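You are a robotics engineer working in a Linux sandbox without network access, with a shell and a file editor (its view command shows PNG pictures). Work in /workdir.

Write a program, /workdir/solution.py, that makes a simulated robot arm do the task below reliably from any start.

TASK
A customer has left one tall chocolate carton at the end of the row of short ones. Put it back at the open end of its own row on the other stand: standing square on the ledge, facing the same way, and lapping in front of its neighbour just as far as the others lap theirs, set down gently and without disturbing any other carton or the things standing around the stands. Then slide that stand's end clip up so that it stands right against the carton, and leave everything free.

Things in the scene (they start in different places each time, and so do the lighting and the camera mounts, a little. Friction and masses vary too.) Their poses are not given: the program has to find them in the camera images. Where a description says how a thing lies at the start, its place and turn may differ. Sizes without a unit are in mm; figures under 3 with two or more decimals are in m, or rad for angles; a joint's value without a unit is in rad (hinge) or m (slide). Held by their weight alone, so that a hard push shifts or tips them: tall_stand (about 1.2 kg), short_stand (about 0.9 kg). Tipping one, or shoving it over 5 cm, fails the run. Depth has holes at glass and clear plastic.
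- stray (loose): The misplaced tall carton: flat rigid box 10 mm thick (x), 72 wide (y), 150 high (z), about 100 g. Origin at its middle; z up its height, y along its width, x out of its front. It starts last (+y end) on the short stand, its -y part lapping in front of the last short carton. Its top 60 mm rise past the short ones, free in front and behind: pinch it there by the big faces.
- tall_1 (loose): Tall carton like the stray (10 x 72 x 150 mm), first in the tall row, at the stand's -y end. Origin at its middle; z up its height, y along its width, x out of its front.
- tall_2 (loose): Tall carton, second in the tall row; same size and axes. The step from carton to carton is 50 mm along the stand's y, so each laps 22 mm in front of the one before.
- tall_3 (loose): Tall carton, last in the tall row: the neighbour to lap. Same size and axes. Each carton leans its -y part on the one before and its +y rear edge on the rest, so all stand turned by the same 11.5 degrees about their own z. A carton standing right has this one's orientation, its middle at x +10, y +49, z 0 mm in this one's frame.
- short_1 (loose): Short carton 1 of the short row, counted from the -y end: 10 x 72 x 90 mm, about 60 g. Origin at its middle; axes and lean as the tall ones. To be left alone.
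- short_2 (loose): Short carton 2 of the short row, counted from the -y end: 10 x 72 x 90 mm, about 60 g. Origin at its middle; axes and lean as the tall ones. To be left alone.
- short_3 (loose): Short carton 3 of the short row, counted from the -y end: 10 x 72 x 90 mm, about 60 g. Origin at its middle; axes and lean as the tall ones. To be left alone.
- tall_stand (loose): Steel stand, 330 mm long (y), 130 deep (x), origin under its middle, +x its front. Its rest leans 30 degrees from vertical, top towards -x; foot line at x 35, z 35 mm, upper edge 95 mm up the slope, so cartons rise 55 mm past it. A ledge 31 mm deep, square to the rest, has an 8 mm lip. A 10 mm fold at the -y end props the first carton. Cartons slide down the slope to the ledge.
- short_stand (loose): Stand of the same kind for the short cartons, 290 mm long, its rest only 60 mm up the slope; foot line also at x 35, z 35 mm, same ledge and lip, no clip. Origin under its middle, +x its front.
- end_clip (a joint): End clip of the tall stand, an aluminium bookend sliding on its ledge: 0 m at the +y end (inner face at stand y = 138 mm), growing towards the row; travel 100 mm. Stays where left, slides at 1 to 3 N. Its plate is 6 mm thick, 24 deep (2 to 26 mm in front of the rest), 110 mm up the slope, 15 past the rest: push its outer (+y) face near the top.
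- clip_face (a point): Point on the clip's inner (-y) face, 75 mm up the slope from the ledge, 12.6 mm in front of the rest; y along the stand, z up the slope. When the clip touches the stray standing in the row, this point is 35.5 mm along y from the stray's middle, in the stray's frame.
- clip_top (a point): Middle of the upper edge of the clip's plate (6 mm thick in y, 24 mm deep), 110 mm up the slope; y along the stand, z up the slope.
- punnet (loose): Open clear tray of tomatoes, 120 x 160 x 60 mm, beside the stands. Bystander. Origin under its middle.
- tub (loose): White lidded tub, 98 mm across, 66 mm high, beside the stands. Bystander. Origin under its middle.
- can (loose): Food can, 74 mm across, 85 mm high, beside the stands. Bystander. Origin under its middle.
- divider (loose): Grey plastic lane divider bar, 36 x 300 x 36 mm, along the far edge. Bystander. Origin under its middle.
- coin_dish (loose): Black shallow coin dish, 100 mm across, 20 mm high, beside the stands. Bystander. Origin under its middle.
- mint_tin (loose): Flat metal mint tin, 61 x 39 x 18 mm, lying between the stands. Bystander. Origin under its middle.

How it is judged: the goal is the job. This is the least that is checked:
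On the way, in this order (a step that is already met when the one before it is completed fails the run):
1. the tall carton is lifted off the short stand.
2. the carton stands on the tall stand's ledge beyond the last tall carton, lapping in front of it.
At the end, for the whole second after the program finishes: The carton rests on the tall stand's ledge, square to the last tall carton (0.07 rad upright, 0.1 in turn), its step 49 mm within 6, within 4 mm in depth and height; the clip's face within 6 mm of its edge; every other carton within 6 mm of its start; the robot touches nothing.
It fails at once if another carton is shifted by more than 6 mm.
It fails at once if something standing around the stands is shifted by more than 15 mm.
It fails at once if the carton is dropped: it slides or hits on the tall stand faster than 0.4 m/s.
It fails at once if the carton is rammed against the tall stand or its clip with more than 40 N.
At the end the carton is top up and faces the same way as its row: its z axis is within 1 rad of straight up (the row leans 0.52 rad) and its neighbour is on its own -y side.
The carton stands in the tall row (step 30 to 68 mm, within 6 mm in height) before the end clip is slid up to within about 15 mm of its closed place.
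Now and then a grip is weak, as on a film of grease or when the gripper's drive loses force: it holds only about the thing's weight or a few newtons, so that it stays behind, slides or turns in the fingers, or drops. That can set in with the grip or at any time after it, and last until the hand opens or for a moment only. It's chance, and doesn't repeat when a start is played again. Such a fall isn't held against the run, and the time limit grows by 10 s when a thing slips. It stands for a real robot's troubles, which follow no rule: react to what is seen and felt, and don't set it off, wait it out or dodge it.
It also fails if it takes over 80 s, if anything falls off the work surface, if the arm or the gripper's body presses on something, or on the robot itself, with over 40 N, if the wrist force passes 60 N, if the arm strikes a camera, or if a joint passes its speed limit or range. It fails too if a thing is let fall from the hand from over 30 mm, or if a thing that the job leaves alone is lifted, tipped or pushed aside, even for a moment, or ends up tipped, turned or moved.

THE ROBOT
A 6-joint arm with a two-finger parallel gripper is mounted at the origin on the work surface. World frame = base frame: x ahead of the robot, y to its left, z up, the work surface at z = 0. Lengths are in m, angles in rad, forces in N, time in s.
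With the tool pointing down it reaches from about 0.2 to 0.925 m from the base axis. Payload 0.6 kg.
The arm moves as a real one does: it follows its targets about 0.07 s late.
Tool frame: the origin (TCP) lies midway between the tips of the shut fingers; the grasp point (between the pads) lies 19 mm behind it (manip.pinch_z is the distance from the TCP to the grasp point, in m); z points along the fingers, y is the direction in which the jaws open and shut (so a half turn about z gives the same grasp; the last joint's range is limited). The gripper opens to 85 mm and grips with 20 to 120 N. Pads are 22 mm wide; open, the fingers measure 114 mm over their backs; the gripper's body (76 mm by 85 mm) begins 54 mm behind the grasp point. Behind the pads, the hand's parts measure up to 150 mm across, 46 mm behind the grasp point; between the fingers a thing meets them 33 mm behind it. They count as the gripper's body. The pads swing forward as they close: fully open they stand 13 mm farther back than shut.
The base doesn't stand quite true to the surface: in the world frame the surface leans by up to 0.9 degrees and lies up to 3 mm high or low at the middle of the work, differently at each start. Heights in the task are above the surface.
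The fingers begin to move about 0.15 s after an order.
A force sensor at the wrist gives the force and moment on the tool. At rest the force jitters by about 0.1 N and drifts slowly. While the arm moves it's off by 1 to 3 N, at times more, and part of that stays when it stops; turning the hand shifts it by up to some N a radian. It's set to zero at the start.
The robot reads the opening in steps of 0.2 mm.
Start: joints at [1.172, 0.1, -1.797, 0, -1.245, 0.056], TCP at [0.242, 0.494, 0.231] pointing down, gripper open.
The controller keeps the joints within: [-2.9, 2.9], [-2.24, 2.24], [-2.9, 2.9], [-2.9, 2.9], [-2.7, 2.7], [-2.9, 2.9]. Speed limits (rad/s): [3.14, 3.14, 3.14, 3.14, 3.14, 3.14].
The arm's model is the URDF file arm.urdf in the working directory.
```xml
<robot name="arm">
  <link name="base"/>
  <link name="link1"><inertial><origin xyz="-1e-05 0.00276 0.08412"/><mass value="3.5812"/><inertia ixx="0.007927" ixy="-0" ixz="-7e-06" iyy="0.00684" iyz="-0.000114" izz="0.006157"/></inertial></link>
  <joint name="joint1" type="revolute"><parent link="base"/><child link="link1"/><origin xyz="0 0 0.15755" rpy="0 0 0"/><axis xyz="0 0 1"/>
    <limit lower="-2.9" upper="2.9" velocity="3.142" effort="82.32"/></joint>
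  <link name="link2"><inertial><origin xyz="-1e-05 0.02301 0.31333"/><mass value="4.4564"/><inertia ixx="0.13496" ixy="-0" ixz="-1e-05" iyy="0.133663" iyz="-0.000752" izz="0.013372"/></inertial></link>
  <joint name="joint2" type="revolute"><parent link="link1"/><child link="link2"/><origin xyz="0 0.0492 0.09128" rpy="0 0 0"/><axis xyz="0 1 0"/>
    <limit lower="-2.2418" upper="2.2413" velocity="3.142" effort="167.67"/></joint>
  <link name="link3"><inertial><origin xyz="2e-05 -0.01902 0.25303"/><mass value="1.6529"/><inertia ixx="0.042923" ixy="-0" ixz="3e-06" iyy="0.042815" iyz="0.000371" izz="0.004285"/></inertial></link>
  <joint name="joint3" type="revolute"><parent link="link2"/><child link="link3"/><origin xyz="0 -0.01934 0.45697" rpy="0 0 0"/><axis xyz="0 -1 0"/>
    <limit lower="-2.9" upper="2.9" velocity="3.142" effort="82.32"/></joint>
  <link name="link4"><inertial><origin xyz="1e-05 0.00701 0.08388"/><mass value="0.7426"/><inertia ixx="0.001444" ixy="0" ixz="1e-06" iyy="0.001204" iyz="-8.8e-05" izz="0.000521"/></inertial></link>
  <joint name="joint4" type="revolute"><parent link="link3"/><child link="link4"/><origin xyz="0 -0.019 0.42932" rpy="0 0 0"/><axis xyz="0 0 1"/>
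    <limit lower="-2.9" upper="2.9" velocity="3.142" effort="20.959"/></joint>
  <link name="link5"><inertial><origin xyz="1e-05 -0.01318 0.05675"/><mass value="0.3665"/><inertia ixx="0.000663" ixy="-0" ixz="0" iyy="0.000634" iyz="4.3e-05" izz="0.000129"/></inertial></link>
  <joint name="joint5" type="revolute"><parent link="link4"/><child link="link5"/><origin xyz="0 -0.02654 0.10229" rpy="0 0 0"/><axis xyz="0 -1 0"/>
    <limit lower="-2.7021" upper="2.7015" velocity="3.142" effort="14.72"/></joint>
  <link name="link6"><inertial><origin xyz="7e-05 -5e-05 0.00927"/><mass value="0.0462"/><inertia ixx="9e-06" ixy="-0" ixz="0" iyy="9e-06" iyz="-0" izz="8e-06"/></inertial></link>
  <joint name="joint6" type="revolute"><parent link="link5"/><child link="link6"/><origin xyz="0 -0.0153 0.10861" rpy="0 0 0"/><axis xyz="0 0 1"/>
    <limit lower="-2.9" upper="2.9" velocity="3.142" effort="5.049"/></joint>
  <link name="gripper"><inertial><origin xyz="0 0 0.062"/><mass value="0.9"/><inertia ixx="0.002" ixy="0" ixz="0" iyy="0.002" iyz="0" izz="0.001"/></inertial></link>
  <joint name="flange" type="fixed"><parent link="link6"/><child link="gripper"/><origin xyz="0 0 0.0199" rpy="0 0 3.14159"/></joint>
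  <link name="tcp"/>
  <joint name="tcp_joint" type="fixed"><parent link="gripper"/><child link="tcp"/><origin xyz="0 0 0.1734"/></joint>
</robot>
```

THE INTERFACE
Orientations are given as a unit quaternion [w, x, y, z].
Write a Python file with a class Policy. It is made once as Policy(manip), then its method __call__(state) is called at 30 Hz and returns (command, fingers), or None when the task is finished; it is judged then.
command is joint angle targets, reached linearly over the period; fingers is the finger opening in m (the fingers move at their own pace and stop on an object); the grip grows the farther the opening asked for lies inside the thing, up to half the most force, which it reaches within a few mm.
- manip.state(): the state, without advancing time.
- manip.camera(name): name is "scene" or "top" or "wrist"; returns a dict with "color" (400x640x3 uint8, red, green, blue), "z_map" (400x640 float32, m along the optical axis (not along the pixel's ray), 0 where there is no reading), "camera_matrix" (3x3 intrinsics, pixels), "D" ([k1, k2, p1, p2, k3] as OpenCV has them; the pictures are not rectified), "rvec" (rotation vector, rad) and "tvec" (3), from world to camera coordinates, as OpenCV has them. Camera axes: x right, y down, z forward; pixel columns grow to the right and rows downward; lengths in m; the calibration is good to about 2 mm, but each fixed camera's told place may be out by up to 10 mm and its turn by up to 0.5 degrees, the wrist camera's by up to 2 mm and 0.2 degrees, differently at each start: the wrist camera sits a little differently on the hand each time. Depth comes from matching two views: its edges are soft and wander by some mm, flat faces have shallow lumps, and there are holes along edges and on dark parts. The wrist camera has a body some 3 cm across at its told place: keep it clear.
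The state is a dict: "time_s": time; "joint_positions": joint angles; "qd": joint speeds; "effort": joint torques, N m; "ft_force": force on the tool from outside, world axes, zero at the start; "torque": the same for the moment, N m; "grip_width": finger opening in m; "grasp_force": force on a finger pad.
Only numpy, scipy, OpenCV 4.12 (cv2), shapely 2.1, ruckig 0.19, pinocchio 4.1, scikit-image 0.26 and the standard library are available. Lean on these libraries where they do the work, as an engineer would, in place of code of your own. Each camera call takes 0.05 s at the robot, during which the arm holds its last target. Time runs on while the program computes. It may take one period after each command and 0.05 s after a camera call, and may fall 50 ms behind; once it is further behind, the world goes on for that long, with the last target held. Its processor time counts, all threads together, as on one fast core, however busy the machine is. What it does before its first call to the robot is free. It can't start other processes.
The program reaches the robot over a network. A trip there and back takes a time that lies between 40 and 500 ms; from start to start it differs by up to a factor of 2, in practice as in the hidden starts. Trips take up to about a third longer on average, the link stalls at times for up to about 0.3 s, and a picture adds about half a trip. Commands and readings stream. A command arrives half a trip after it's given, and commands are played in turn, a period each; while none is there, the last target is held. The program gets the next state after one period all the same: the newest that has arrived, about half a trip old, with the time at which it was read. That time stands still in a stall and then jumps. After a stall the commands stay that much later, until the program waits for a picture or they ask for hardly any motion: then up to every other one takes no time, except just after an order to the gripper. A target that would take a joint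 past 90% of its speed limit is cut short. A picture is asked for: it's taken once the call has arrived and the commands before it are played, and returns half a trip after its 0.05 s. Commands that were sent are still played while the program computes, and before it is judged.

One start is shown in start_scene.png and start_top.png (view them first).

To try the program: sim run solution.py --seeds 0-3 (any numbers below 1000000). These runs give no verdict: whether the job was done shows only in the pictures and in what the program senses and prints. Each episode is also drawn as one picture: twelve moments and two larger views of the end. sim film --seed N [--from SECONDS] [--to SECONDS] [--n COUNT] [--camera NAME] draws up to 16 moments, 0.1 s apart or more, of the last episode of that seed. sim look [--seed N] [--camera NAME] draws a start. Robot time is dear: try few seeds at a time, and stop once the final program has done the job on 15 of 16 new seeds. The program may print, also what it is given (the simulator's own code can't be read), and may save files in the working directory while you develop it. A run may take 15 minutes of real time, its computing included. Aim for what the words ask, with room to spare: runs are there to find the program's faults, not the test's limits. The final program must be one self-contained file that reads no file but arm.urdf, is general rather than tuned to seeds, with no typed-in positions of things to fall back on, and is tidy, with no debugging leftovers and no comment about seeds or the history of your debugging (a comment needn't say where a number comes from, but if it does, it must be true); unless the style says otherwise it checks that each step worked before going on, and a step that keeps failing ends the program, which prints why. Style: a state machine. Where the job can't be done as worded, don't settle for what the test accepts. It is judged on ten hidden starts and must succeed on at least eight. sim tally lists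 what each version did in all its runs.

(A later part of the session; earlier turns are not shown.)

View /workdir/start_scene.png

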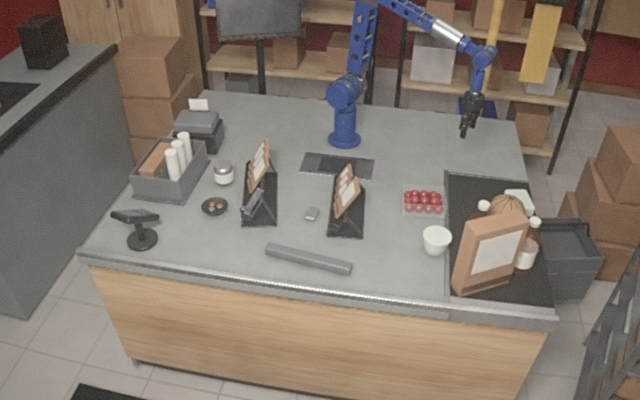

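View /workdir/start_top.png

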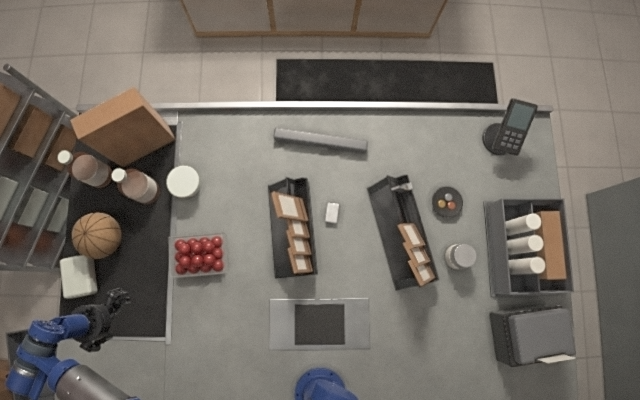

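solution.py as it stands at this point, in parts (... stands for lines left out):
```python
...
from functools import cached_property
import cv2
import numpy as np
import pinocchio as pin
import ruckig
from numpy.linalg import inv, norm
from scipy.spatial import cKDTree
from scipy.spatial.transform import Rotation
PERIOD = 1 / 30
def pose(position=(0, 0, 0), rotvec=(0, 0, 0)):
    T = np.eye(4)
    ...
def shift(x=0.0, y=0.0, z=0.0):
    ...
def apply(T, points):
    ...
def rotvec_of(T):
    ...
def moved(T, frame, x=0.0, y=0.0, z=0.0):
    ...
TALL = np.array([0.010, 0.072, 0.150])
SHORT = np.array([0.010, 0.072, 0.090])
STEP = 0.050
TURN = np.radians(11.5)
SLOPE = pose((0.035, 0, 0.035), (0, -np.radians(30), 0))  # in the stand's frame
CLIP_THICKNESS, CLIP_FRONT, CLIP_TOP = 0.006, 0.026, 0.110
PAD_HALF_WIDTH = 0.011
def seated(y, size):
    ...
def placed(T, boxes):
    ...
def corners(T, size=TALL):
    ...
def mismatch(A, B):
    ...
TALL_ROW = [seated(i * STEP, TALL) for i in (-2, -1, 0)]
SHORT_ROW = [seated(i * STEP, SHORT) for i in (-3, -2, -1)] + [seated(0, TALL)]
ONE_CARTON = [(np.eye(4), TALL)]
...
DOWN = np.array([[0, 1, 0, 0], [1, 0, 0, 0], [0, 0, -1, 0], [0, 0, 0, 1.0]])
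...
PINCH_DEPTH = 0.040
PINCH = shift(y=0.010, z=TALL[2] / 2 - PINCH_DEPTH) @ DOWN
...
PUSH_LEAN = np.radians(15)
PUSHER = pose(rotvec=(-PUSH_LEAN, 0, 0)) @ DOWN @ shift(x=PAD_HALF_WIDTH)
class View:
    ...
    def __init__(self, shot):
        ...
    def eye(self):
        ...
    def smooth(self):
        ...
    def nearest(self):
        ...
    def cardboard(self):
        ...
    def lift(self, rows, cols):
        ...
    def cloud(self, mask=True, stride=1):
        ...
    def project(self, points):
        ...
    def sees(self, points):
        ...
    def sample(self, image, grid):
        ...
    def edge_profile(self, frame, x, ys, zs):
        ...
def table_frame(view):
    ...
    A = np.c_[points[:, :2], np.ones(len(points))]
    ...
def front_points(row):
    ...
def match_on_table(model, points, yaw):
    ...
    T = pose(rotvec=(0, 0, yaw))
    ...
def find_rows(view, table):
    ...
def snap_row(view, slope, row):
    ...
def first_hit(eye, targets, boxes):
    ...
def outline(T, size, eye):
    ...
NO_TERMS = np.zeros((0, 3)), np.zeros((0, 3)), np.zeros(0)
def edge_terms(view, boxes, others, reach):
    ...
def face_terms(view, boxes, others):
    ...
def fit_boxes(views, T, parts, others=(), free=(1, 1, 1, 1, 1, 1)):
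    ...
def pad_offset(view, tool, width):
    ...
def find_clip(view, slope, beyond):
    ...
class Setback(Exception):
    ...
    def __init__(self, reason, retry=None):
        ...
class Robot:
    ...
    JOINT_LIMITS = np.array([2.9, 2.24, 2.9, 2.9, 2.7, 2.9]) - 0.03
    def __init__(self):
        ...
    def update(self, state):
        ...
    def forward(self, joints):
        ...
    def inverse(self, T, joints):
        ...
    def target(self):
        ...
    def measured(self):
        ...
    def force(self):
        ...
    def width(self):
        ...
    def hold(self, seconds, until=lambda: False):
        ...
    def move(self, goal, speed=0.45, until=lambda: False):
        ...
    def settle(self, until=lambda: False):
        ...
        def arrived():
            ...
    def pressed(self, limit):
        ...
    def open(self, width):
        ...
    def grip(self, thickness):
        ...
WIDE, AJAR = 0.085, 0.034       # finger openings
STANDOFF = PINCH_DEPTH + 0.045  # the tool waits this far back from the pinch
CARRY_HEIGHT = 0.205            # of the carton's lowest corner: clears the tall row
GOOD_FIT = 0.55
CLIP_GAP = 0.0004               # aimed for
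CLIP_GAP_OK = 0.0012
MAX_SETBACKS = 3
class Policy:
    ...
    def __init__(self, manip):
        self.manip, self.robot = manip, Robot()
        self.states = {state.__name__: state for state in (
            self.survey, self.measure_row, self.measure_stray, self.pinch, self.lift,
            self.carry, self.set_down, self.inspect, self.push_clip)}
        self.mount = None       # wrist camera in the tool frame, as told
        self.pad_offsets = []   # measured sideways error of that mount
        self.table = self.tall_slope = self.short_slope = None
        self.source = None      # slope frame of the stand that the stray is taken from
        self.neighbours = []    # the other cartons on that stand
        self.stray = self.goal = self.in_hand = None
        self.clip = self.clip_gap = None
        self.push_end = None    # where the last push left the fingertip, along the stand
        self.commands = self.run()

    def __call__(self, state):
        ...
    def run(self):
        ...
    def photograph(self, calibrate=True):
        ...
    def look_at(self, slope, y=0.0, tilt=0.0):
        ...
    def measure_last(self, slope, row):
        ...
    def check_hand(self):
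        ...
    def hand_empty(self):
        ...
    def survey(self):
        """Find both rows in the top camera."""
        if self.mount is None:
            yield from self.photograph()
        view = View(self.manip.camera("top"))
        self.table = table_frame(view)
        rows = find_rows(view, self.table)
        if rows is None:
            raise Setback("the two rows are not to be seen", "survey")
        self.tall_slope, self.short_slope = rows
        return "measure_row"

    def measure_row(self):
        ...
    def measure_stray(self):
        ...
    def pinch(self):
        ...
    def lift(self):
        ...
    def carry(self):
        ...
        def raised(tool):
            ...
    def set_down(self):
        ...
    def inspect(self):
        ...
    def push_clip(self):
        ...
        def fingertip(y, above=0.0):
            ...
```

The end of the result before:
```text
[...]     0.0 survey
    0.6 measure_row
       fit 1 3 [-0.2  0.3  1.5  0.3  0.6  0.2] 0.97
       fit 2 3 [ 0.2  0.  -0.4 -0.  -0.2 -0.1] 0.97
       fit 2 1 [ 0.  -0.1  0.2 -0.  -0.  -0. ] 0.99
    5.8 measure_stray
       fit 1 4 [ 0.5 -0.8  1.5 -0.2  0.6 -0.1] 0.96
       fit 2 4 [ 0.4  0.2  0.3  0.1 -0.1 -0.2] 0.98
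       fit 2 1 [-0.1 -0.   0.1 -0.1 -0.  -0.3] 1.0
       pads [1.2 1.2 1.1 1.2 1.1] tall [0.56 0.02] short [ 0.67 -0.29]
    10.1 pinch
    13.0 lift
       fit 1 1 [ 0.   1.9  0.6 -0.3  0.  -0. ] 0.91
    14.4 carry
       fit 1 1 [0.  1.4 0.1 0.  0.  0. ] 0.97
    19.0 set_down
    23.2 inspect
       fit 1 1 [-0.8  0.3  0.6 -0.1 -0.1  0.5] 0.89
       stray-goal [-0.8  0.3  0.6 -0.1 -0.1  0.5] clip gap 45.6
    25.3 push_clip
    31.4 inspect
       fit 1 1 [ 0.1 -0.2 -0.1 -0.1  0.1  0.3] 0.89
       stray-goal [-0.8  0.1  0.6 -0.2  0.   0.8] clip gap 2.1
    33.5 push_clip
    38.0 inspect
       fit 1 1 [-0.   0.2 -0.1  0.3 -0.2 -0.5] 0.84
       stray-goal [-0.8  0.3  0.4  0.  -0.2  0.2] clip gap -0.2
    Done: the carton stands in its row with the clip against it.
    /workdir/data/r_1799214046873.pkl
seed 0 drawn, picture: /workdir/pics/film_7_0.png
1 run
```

View /workdir/pics/film_7_0.png

```bash
cd /workdir; cat > dev/tr.py <<'E'
import sys,pickle,glob;sys.path.insert(0,'.')
from solution import *
np.set_printoptions(precision=2,suppress=True,linewidth=170)
p=sorted(glob.glob('data/r_*'))[int(sys.argv[1])];L=pickle.load(open(p,'rb'));R=Robot()
if len(sys.argv)>2:
  t0,t1,k=float(sys.argv[2]),float(sys.argv[3]),int(sys.argv[4])
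  for n,st,r in L['st'][::k]:
    if r and t0<=st['time_s']<=t1:
        S=L['v']['tall_slope' if n in('set_down','push_clip','inspect','carry') else 'short_slope']
        print('%.2f %-8s'%(st['time_s'],n),(inv(S)@R.forward(r[0]))[:3,3]*1e3,(inv(S)@R.forward(st['joint_positions']))[:3,3]*1e3,'F',st['ft_force']@S[:3,:3],'M',st['torque']@S[:3,:3]*1e2,'w %.1f/%.1f g %.1f'%(r[1]*1e3,st['grip_width']*1e3,st['grasp_force']))
ims=[]
for i,(n,k,st) in enumerate(L['shots']):
    v=View(k);im=v.color[...,::-1].copy();cv2.putText(im,'%d %.1f'%(i,st['time_s']),(5,20),0,.6,(0,0,255),2);ims.append(im)
ims=ims[2:]
while len(ims)%3: ims.append(ims[0]*0)
cv2.imwrite('m.png',np.vstack([np.hstack(ims[i:i+3]) for i in range(0,len(ims),3)]))
E
python3 dev/tr.py -1 11 14.6 3;python3 dev/tr.py -1 19.5 23 2; python3 dev/tr.py -1 27 30.5 4;python3 dev/tr.py -1 35.5 37.5 3
```

View /workdir/m.png

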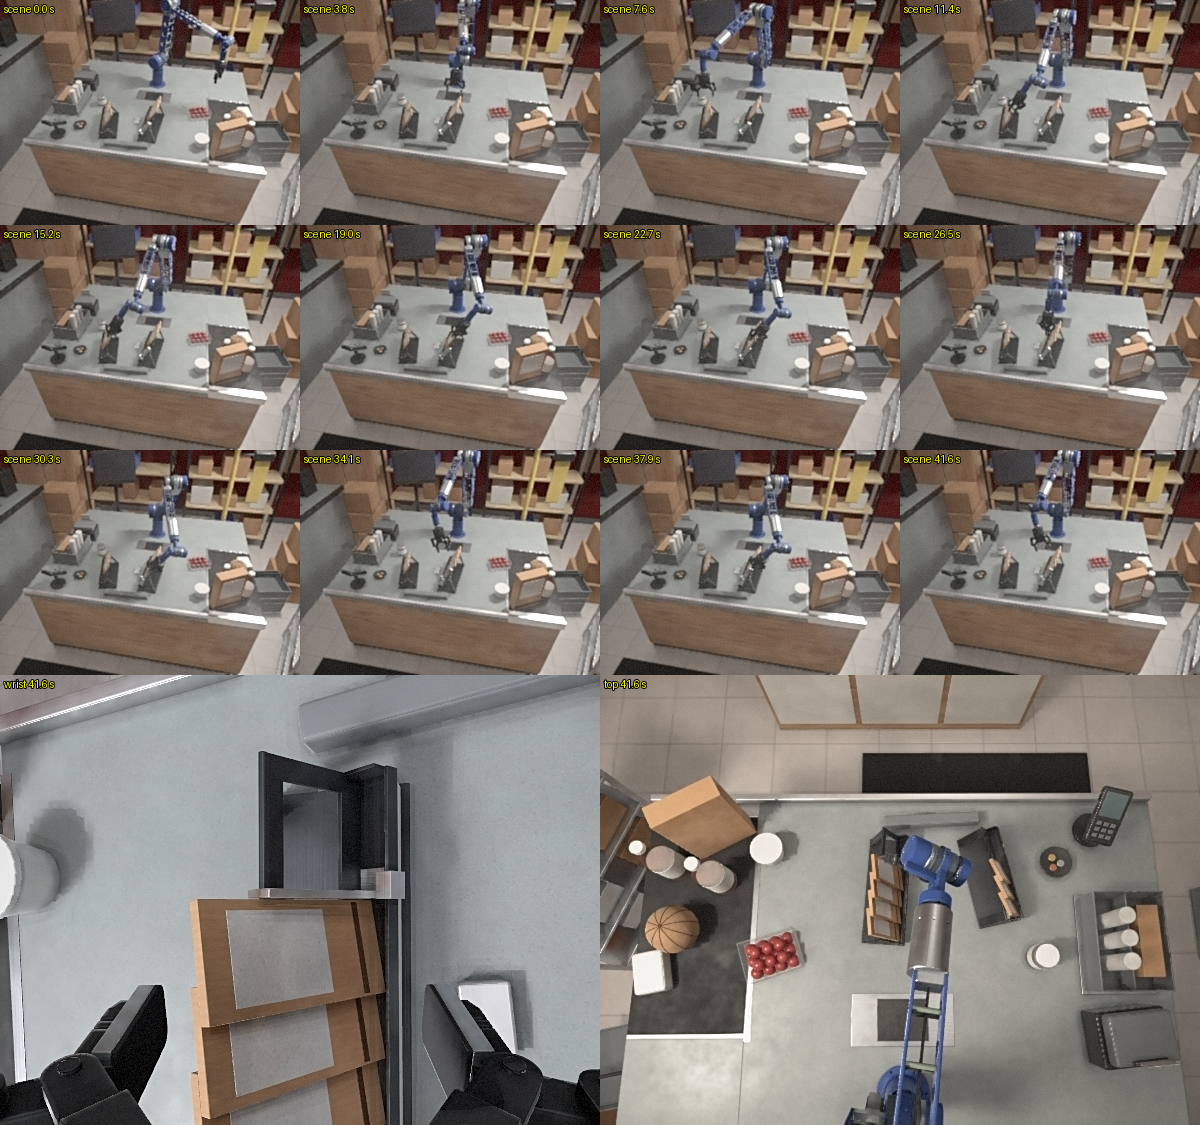

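```text
11.00 pinch    [ 10.66  10.06 154.1 ] [ 10.25   9.18 160.54] F [ 0.32  0.83 -1.93] M [ 1.98 30.84 -0.54] w 34.0/34.0 g 0.0
11.06 pinch    [ 10.66  10.04 146.23] [ 10.32   9.12 158.97] F [ 0.46  0.83 -0.98] M [ 1.34 29.89 -0.52] w 34.0/34.0 g 0.0
11.19 pinch    [ 10.67  10.03 138.23] [ 10.49   9.48 158.88] F [ 0.14  0.16 -0.71] M [ 1.46 29.71 -0.07] w 34.0/34.0 g 0.0
11.29 pinch    [ 10.68  10.01 130.23] [ 11.    10.47 157.63] F [ 0.64 -0.1  -0.18] M [ 1.01 29.43  0.17] w 34.0/34.0 g 0.0
11.36 pinch    [ 10.69  10.   122.23] [ 11.2   10.89 154.08] F [ 0.97  0.41 -1.11] M [ 2.26 29.33  0.41] w 34.0/34.0 g 0.0
11.48 pinch    [ 10.69   9.99 114.58] [ 10.84  10.5  146.56] F [-0.14  0.63 -1.31] M [ 2.16 29.54 -0.16] w 34.0/34.0 g 0.0
11.59 pinch    [ 10.7    9.98 110.5 ] [ 10.66  10.21 137.27] F [ 0.08  0.27 -0.09] M [ 1.82 30.44 -0.62] w 34.0/34.0 g 0.0
11.69 pinch    [ 10.7    9.98 110.11] [ 10.57   9.93 128.84] F [ 1.81  0.27 -0.25] M [ 2.28 30.04 -0.95] w 34.0/34.0 g 0.0
11.77 pinch    [ 10.7    9.98 110.11] [ 10.63   9.9  122.8 ] F [ 1.04  0.27 -0.77] M [ 2.01 30.85 -0.72] w 34.0/34.0 g 0.0
11.90 pinch    [ 10.7    9.98 110.11] [ 10.62   9.76 112.87] F [ 0.94  1.28 -1.29] M [ 3.28 29.58 -1.64] w 34.0/34.0 g 0.0
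12.00 pinch    [ 10.7    9.98 110.11] [ 10.47   9.43 109.38] F [ 0.55  0.7  -1.55] M [ 2.05 29.95 -0.44] w 34.0/34.0 g 0.0
12.09 pinch    [ 10.7    9.98 110.11] [ 10.53   9.49 109.27] F [ 0.42  0.67 -0.87] M [ 1.35 29.53 -0.92] w 16.0/34.0 g 0.0
12.17 pinch    [ 10.7    9.98 110.11] [ 10.53   9.5  109.27] F [ 0.35  0.62 -0.89] M [ 1.49 29.79 -0.31] w 13.0/34.0 g 0.0
12.29 pinch    [ 10.7    9.98 110.11] [ 10.57   9.52 109.33] F [ 0.24  0.6  -0.78] M [ 2.09 30.25 -0.65] w 10.0/34.0 g 0.0
12.39 pinch    [ 10.7    9.98 110.11] [ 10.69   9.55 109.53] F [ 0.2   0.49 -0.57] M [ 2.   30.35 -0.86] w 7.0/34.0 g 0.0
12.47 pinch    [ 10.7    9.98 110.11] [ 10.77   9.58 109.67] F [ 0.28  0.55 -0.43] M [ 2.45 29.98 -0.77] w 4.0/32.5 g 0.0
12.60 pinch    [ 10.7    9.98 110.11] [ 10.83   9.61 109.78] F [ 0.33  0.95 -0.52] M [ 3.06 30.84 -1.38] w 0.0/15.1 g 0.0
12.68 pinch    [ 10.7    9.98 110.11] [ 10.77   9.67 109.85] F [ 0.35  0.73 -0.73] M [ 2.68 29.98 -1.01] w 0.0/12.2 g 0.0
12.79 pinch    [ 10.7    9.98 110.11] [ 10.94   9.81 109.99] F [ 1.01  0.85 -1.42] M [7.45 9.99 2.9 ] w 0.0/9.7 g 27.8
12.88 pinch    [ 10.7    9.98 110.11] [ 10.96   9.87 110.05] F [ 0.82  0.99 -0.7 ] M [ 4.65 14.95  2.8 ] w 0.0/9.2 g 58.3
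12.96 lift     [ 10.72   9.98 110.12] [ 10.96   9.87 110.05] F [ 0.95  1.12 -0.81] M [ 5.06 15.14  2.73] w 0.0/9.2 g 58.3
13.09 lift     [ 11.71   9.98 110.78] [ 10.96   9.87 110.05] F [ 0.81  1.03 -0.89] M [ 3.31 15.2   2.65] w 0.0/9.2 g 58.3
13.20 lift     [ 12.2    9.98 111.11] [ 10.96   9.88 110.05] F [ 1.07  0.99 -0.96] M [2.86 9.93 3.1 ] w 0.0/9.2 g 58.3
13.28 lift     [ 12.23   9.98 111.94] [ 10.94   9.88 110.05] F [ 1.13  0.79 -1.47] M [0.82 6.17 3.63] w 0.0/9.2 g 58.3
13.40 lift     [ 12.39   9.98 116.54] [ 10.93   9.92 110.1 ] F [ 1.26  0.42 -2.11] M [-3.82  4.24  4.13] w 0.0/9.2 g 58.3
13.47 lift     [ 12.6    9.98 122.28] [ 11.05  10.11 110.55] F [ 0.27  0.27 -1.37] M [ 2.6  25.35  0.98] w 0.0/9.2 g 58.4
13.54 lift     [ 12.69   9.98 124.99] [ 11.33  10.34 111.17] F [-0.5   0.6  -1.06] M [ 3.18 40.38 -0.45] w 0.0/9.2 g 58.4
13.68 lift     [ 12.7    9.98 125.11] [ 11.74   9.93 112.19] F [ 0.03  1.   -1.89] M [ 2.28 39.01 -1.76] w 0.0/9.2 g 58.4
13.79 lift     [ 12.7    9.98 125.11] [ 12.16   9.5  117.17] F [ 1.09 -0.22 -1.52] M [ 2.45 39.58 -0.43] w 0.0/9.2 g 58.4
13.90 lift     [ 12.7    9.98 125.11] [ 12.93  10.08 123.77] F [ 0.27 -0.15 -0.93] M [ 1.65 40.01 -0.77] w 0.0/9.2 g 58.4
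14.43 carry    [269.31 135.09 -19.66] [269.23 135.43 -19.22] F [-0.16  0.64 -1.4 ] M [-7.82 38.42  5.11] w 0.0/9.2 g 58.4
14.54 carry    [271.77 135.37 -17.16] [269.14 135.39 -19.39] F [ 0.01  0.72 -1.35] M [-7.55 38.08  5.08] w 0.0/9.2 g 58.4
19.56 set_down [ 13.06  59.75 123.35] [ 21.73  60.69 135.18] F [ 0.58  1.59 -1.46] M [ 5.29 38.4  -1.71] w 0.0/9.2 g 58.4
19.62 set_down [ 12.94  59.75 120.82] [ 18.03  60.29 130.56] F [-0.56  0.9  -1.02] M [ 4.26 38.75 -1.35] w 0.0/9.2 g 58.4
19.68 set_down [ 12.77  59.75 117.55] [ 15.16  59.83 126.79] F [-0.87  0.62 -2.06] M [ 3.57 40.59 -1.04] w 0.0/9.2 g 58.4
19.79 set_down [ 12.65  59.75 115.02] [ 12.76  59.34 123.52] F [-0.14  0.76 -1.77] M [ 3.28 41.07 -1.33] w 0.0/9.2 g 58.4
19.85 set_down [ 12.61  59.75 114.21] [ 12.75  59.46 123.51] F [ 0.32  0.95 -1.43] M [ 4.72 37.77 -1.23] w 0.0/9.2 g 58.4
19.90 set_down [ 12.61  59.75 114.18] [ 12.67  59.65 123.48] F [ 0.47  0.63 -1.19] M [ 4.28 36.97 -1.56] w 0.0/9.2 g 58.4
19.97 set_down [ 12.46  59.75 113.98] [ 12.42  60.01 122.74] F [ 0.71  1.03 -0.78] M [ 3.43 39.28 -0.67] w 0.0/9.2 g 58.4
20.05 set_down [ 11.77  59.75 113.06] [ 12.22  60.06 119.3 ] F [ 0.22  0.92 -1.97] M [ 4.47 39.17 -1.2 ] w 0.0/9.2 g 58.4
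20.10 set_down [ 11.18  59.75 112.27] [ 12.17  59.79 116.75] F [ 0.68  1.58 -2.15] M [ 3.88 39.43 -1.21] w 0.0/9.2 g 58.4
20.19 set_down [ 11.11  59.75 112.18] [ 12.27  59.32 114.04] F [ 0.3   1.04 -1.42] M [ 3.79 39.19 -1.18] w 0.0/9.2 g 58.4
20.25 set_down [ 11.11  59.75 112.18] [ 12.39  59.38 113.85] F [ 0.19  1.   -1.41] M [ 4.08 38.94 -1.31] w 0.0/9.2 g 58.4
20.32 set_down [ 11.11  59.75 112.18] [ 12.38  59.48 113.82] F [ 0.26  1.23 -1.25] M [ 4.21 37.99 -1.43] w 0.0/9.2 g 58.4
20.38 set_down [ 11.11  59.75 112.18] [ 11.99  59.78 113.44] F [ 0.4   1.22 -1.35] M [ 4.23 37.62 -1.65] w 0.0/9.2 g 58.4
20.45 set_down [ 11.11  59.75 112.18] [ 11.42  59.99 112.69] F [-0.16  1.13 -1.51] M [ 4.95 39.91 -1.4 ] w 0.0/9.2 g 58.4
20.52 set_down [ 11.11  59.75 112.15] [ 11.18  59.87 112.16] F [ 0.32  1.35 -1.6 ] M [ 4.51 38.9  -2.03] w 0.0/9.2 g 58.4
20.59 set_down [ 11.11  59.75 111.95] [ 11.17  59.85 112.12] F [ 0.14  1.66 -1.45] M [ 5.63 38.75 -1.85] w 0.0/9.2 g 58.4
20.66 set_down [ 11.11  59.75 111.75] [ 11.17  59.85 112.12] F [ 0.05  1.47 -1.49] M [ 5.35 38.95 -1.5 ] w 0.0/9.2 g 58.4
20.73 set_down [ 11.11  59.75 111.55] [ 11.17  59.85 112.12] F [ 0.    1.4  -1.42] M [ 6.43 39.96 -1.64] w 0.0/9.2 g 58.4
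20.76 set_down [ 11.11  59.75 111.35] [ 11.17  59.85 112.12] F [ 0.08  1.59 -1.47] M [ 5.15 39.63 -1.97] w 0.0/9.2 g 58.4
20.82 set_down [ 11.11  59.75 111.15] [ 11.17  59.84 112.12] F [ 0.2   1.46 -1.41] M [ 5.4  38.96 -1.5 ] w 0.0/9.2 g 58.4
20.93 set_down [ 11.11  59.75 110.95] [ 11.16  59.77 112.03] F [-0.01  1.2  -1.68] M [ 5.24 39.25 -2.07] w 0.0/9.2 g 58.4
20.99 set_down [ 11.11  59.75 110.75] [ 11.14  59.77 111.92] F [ 0.17  1.3  -1.44] M [ 4.83 39.49 -1.99] w 0.0/9.2 g 58.4
21.06 set_down [ 11.11  59.75 110.55] [ 11.08  59.76 111.79] F [ 0.21  1.23 -1.45] M [ 4.29 39.54 -1.78] w 0.0/9.2 g 58.4
21.10 set_down [ 11.11  59.75 110.35] [ 11.03  59.75 111.69] F [ 0.08  1.39 -1.2 ] M [ 4.96 39.87 -1.76] w 0.0/9.2 g 58.4
21.14 set_down [ 11.11  59.75 110.15] [ 10.97  59.73 111.57] F [-0.02  1.2  -1.16] M [ 4.65 39.2  -1.22] w 0.0/9.2 g 58.4
21.26 set_down [ 11.11  59.75 109.95] [ 10.94  59.71 111.17] F [ 0.22  1.41 -1.1 ] M [ 4.29 39.51 -1.88] w 0.0/9.2 g 58.4
21.29 set_down [ 11.11  59.75 109.75] [ 10.95  59.72 111.05] F [-0.26  1.11 -0.67] M [ 4.55 40.71 -1.3 ] w 0.0/9.2 g 58.4
21.38 set_down [ 11.1   59.75 109.68] [ 10.95  59.8  111.02] F [-0.18  0.64  0.6 ] M [-7.81 41.85 -1.11] w 0.0/9.2 g 58.6
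21.44 set_down [ 11.03  59.77 110.29] [ 10.95  59.84 111.02] F [-0.14  0.42  1.6 ] M [-15.78  40.62  -0.29] w 0.0/9.2 g 58.7
21.51 set_down [ 10.95  59.8  110.97] [ 10.95  59.87 111.  ] F [-0.33  0.05  2.52] M [-24.75  41.19  -1.17] w 0.0/9.2 g 58.8
21.57 set_down [ 10.95  59.8  111.02] [ 10.94  59.91 110.99] F [-0.26 -0.17  3.79] M [-33.48  38.6   -0.49] w 0.0/9.2 g 59.0
21.63 set_down [ 10.95  59.8  111.02] [ 10.93  59.94 110.98] F [-0.11 -0.48  4.83] M [-42.75  36.57  -0.69] w 34.0/9.2 g 59.1
21.72 set_down [ 10.95  59.8  111.02] [ 10.92  59.97 110.97] F [-0.06 -0.77  6.09] M [-53.07  34.38  -1.31] w 34.0/9.2 g 59.2
21.78 set_down [ 10.95  59.8  111.02] [ 10.93  59.97 110.97] F [-0.06 -0.79  6.09] M [-51.7   33.98  -0.58] w 34.0/9.2 g 59.3
21.83 set_down [ 10.95  59.8  111.02] [ 10.95  59.93 110.98] F [-0.45 -0.35  5.93] M [-42.7   45.07  -0.74] w 34.0/9.2 g 59.4
21.93 set_down [ 10.95  59.8  111.02] [ 10.96  59.92 110.98] F [-0.46 -0.3   5.78] M [-37.77  47.22  -0.26] w 34.0/9.2 g 59.4
21.97 set_down [ 10.95  59.8  111.02] [ 10.96  59.92 110.98] F [-0.41 -0.21  5.75] M [-36.93  47.52  -1.29] w 34.0/9.2 g 59.4
22.03 set_down [ 10.95  59.8  111.02] [ 10.96  59.92 110.93] F [-0.37  0.95  2.25] M [-11.72  43.63  -2.12] w 34.0/9.7 g 21.0
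22.10 set_down [ 10.95  59.8  111.02] [ 11.1   59.77 110.46] F [ 0.73  0.93 -0.49] M [ 2.03 29.87 -1.02] w 34.0/18.8 g 0.0
22.15 set_down [ 10.95  59.8  111.02] [ 11.14  59.76 110.34] F [ 0.23  0.98 -0.64] M [ 3.17 30.06 -0.8 ] w 34.0/26.3 g 0.0
22.15 set_down [ 10.95  59.8  111.02] [ 11.14  59.76 110.34] F [ 0.23  0.98 -0.64] M [ 3.17 30.06 -0.8 ] w 34.0/26.3 g 0.0
22.15 set_down [ 10.95  59.8  111.02] [ 11.14  59.76 110.34] F [ 0.23  0.98 -0.64] M [ 3.17 30.06 -0.8 ] w 34.0/26.3 g 0.0
22.39 set_down [ 10.95  59.8  111.27] [ 11.17  59.73 110.29] F [ 0.25  0.97 -0.56] M [ 3.61 30.56 -1.1 ] w 34.0/34.0 g 0.0
22.46 set_down [ 10.95  59.8  113.  ] [ 11.19  59.69 110.29] F [ 0.17  1.06 -0.45] M [ 3.3  30.41 -1.33] w 34.0/34.0 g 0.0
22.52 set_down [ 10.94  59.8  117.69] [ 11.21  59.67 110.29] F [ 0.18  1.03 -0.35] M [ 3.59 30.94 -1.22] w 34.0/34.0 g 0.0
22.56 set_down [ 10.94  59.8  126.33] [ 11.22  59.66 110.28] F [ 0.39  1.13 -0.52] M [ 3.61 30.44 -1.51] w 34.0/34.0 g 0.0
22.62 set_down [ 10.93  59.79 137.94] [ 11.23  59.64 110.29] F [ 0.42  1.1  -0.57] M [ 3.32 30.62 -0.94] w 34.0/34.0 g 0.0
22.66 set_down [ 10.92  59.79 151.02] [ 11.23  59.64 110.29] F [ 0.36  1.04 -0.53] M [ 3.61 29.67 -0.58] w 34.0/34.0 g 0.0
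22.73 set_down [ 10.91  59.78 164.3 ] [ 11.3   59.63 110.4 ] F [ 0.55  0.98 -0.75] M [ 3.89 30.21 -1.48] w 34.0/34.0 g 0.0
22.86 set_down [ 10.9   59.78 176.63] [ 11.13  59.24 114.1 ] F [-0.44  1.88 -1.67] M [ 3.41 30.83 -0.64] w 34.0/34.0 g 0.0
22.92 set_down [ 10.9   59.77 186.56] [ 11.09  59.07 120.03] F [0.64 0.26 0.26] M [ 0.67 30.13 -0.67] w 34.0/34.0 g 0.0
22.98 set_down [ 10.89  59.77 192.72] [ 11.04  59.66 128.15] F [-0.06 -0.87 -2.21] M [ 4.08 30.03 -1.51] w 34.0/34.0 g 0.0
27.25 push_clip [ 15.   155.59 135.74] [ 14.14 155.41 172.23] F [ 1.    1.35 -1.16] M [19.59 26.5  -8.9 ] w 0.0/0.0 g 0.0
27.36 push_clip [ 15.   155.59 119.74] [ 14.75 155.43 172.92] F [ 0.59  0.94 -0.97] M [17.68 26.47 -8.72] w 0.0/0.0 g 0.0
27.52 push_clip [ 15.   155.59 104.8 ] [ 15.14 155.95 164.73] F [0.26 1.88 0.62] M [17.67 27.8  -8.88] w 0.0/0.0 g 0.0
27.65 push_clip [ 15.   155.59  98.42] [ 15.43 155.57 148.21] F [ 1.42  0.5  -0.47] M [18.36 27.5  -8.74] w 0.0/0.0 g 0.0
27.77 push_clip [ 15.   155.55  98.15] [ 15.39 155.41 133.12] F [ 0.66  0.74 -0.11] M [17.95 26.85 -8.51] w 0.0/0.0 g 0.0
27.90 push_clip [ 15.   153.19  98.15] [ 15.29 155.52 116.84] F [ 1.49  2.27 -1.76] M [19.2  27.86 -8.94] w 0.0/0.0 g 0.0
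28.03 push_clip [ 15.   149.85  98.15] [ 15.21 155.37 102.44] F [ 0.78  1.57 -0.72] M [19.47 27.55 -9.15] w 0.0/0.0 g 0.0
28.19 push_clip [ 15.   146.52  98.15] [ 15.22 155.31  97.35] F [ 0.78  0.97 -0.82] M [19.08 28.29 -8.72] w 0.0/0.0 g 0.0
28.32 push_clip [ 15.   143.19  98.15] [ 15.3  154.06  97.08] F [ 0.67  1.16 -0.62] M [19.92 27.34 -9.97] w 0.0/0.0 g 0.0
28.42 push_clip [ 15.   139.85  98.15] [ 15.49 151.6   97.29] F [ 1.16  0.5  -0.67] M [19.93 27.96 -8.59] w 0.0/0.0 g 0.0
28.42 push_clip [ 15.   136.52  98.15] [ 15.49 151.6   97.29] F [ 1.16  0.5  -0.67] M [19.93 27.96 -8.59] w 0.0/0.0 g 0.0
28.72 push_clip [ 15.   133.19  98.15] [ 15.51 144.31  97.83] F [ 0.63  2.52 -2.23] M [50.25 20.59 -6.69] w 0.0/0.0 g 0.6
28.86 push_clip [ 15.   129.85  98.15] [ 15.36 143.87  98.13] F [ 1.41  2.58 -1.9 ] M [50.84 13.28 -3.4 ] w 0.0/0.0 g 0.6
28.97 push_clip [ 15.   126.52  98.15] [ 15.36 141.84  98.09] F [ 1.73  3.11 -1.09] M [50.68  6.69 -2.18] w 0.0/0.0 g 0.7
29.12 push_clip [ 15.   123.19  98.15] [ 15.31 137.49  98.14] F [ 2.27  3.26 -1.84] M [51.74  3.89 -1.  ] w 0.0/0.0 g 0.7
29.26 push_clip [ 15.   119.85  98.15] [ 15.19 134.11  98.23] F [ 2.32  2.44 -2.03] M [50.93  4.6  -1.16] w 0.0/0.0 g 0.7
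29.38 push_clip [ 15.   116.52  98.15] [ 15.13 130.98  98.26] F [ 2.41  2.47 -1.88] M [49.67  1.94 -0.15] w 0.0/0.0 g 0.7
29.52 push_clip [ 15.   113.19  98.15] [ 15.09 127.44  98.27] F [ 1.11  1.94 -1.65] M [48.36  2.04 -0.86] w 0.0/0.0 g 0.7
29.66 push_clip [ 15.   109.85  98.15] [ 15.07 124.1   98.26] F [ 2.05  2.88 -1.98] M [49.45 -0.78  0.22] w 0.0/0.0 g 0.7
29.79 push_clip [ 15.   106.78  98.15] [ 15.05 120.76  98.25] F [ 1.5   2.29 -0.85] M [47.44  1.56  0.2 ] w 0.0/0.0 g 0.7
29.88 push_clip [ 15.   106.46  98.15] [ 15.05 118.46  98.24] F [ 2.11  2.72 -1.54] M [46.72 -0.9   0.4 ] w 0.0/0.0 g 0.7
30.05 push_clip [ 15.   106.46  98.15] [ 15.02 114.29  98.23] F [ 2.45  2.99 -1.59] M [47.95 -3.22  1.12] w 0.0/0.0 g 0.7
30.15 push_clip [ 15.   106.46  98.15] [ 15.02 111.78  98.21] F [ 2.56  2.28 -0.9 ] M [47.04 -0.67 -0.11] w 0.0/0.0 g 0.7
30.15 push_clip [ 15.   108.24  98.15] [ 15.02 111.78  98.21] F [ 2.56  2.28 -0.9 ] M [47.04 -0.67 -0.11] w 0.0/0.0 g 0.7
30.46 push_clip [ 15.   112.16  98.15] [ 14.89 106.18  98.25] F [ 1.96  2.7  -1.44] M [43.82  6.28 -2.27] w 0.0/0.0 g 0.5
35.58 push_clip [ 15.   113.46 119.74] [ 15.12 113.48 172.06] F [ 1.41  1.71 -0.78] M [17.34 26.67 -8.75] w 0.0/0.0 g 0.0
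35.70 push_clip [ 15.   113.46 108.09] [ 15.32 113.9  163.12] F [ 0.75  0.6  -0.73] M [16.56 26.67 -8.14] w 0.0/0.0 g 0.0
35.80 push_clip [ 15.   113.46 100.2 ] [ 15.32 113.51 150.3 ] F [ 0.13  1.79 -1.1 ] M [17.67 26.77 -8.76] w 0.0/0.0 g 0.0
35.85 push_clip [ 15.   113.46  98.19] [ 15.29 113.32 143.63] F [-0.51  0.51 -0.61] M [18.4  28.16 -8.93] w 0.0/0.0 g 0.0
35.93 push_clip [ 15.   113.43  98.15] [ 15.26 113.25 132.99] F [ 0.94  0.47 -0.24] M [18.92 27.18 -9.11] w 0.0/0.0 g 0.0
36.09 push_clip [ 15.   111.89  98.15] [ 15.2  113.4  113.83] F [ 0.63  1.16 -0.77] M [18.85 27.14 -9.27] w 0.0/0.0 g 0.0
36.18 push_clip [ 15.   109.39  98.15] [ 15.17 113.28 103.9 ] F [ 0.45  0.12 -1.73] M [21.2  27.86 -9.41] w 0.0/0.0 g 0.0
36.28 push_clip [ 15.   106.89  98.15] [ 15.2  113.02  97.93] F [ 0.77  0.81 -1.94] M [20.15 28.52 -9.16] w 0.0/0.0 g 0.0
36.37 push_clip [ 15.   104.91  98.15] [ 15.2  113.19  97.38] F [ 0.8   0.83 -0.84] M [18.38 27.85 -8.63] w 0.0/0.0 g 0.0
36.45 push_clip [ 15.   104.77  98.15] [ 15.23 112.78  97.22] F [ 0.8  0.9 -1.3] M [19.35 28.23 -8.27] w 0.0/0.0 g 0.0
36.53 push_clip [ 15.   104.77  98.15] [ 15.39 110.86  97.22] F [ 1.08  2.18 -1.08] M [19.77 27.97 -8.74] w 0.0/0.0 g 0.0
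36.67 push_clip [ 15.   104.77  98.15] [ 15.53 107.15  97.75] F [ 0.77  1.43 -1.35] M [19.06 28.02 -9.12] w 0.0/0.0 g 0.0
36.79 push_clip [ 15.   104.8   98.15] [ 15.44 105.27  98.  ] F [ 0.93  2.31 -2.46] M [49.66 23.23 -6.88] w 0.0/0.0 g 0.6
36.86 push_clip [ 15.   106.55  98.15] [ 15.41 105.04  98.  ] F [ 1.43  2.48 -2.08] M [49.71 18.51 -6.37] w 0.0/0.0 g 0.6
36.98 push_clip [ 15.   109.85  98.15] [ 15.39 105.02  98.  ] F [ 1.51  2.72 -1.85] M [48.99 13.94 -4.64] w 0.0/0.0 g 0.6
37.10 push_clip [ 15.   110.77  98.15] [ 15.37 104.89  98.03] F [ 1.79  2.73 -2.03] M [49.45 13.69 -4.63] w 0.0/0.0 g 0.6
37.20 push_clip [ 15.   110.79  98.4 ] [ 15.32 104.89  98.2 ] F [ 1.7   1.94 -1.72] M [32.82 22.3  -7.99] w 0.0/0.0 g 0.3
37.30 push_clip [ 15.   111.08 102.  ] [ 14.74 106.83  99.02] F [ 1.02  1.02 -1.42] M [17.69 26.72 -8.17] w 0.0/0.0 g 0.0
37.40 push_clip [ 15.   111.98 113.32] [ 13.83 110.04  99.17] F [ 0.89  1.62 -0.86] M [20.77 28.6  -9.08] w 0.0/0.0 g 0.0
37.50 push_clip [ 15.   113.39 130.84] [ 13.86 110.64  98.7 ] F [ 1.08  1.33 -1.34] M [20.28 26.75 -8.57] w 0.0/0.0 g 0.0
```

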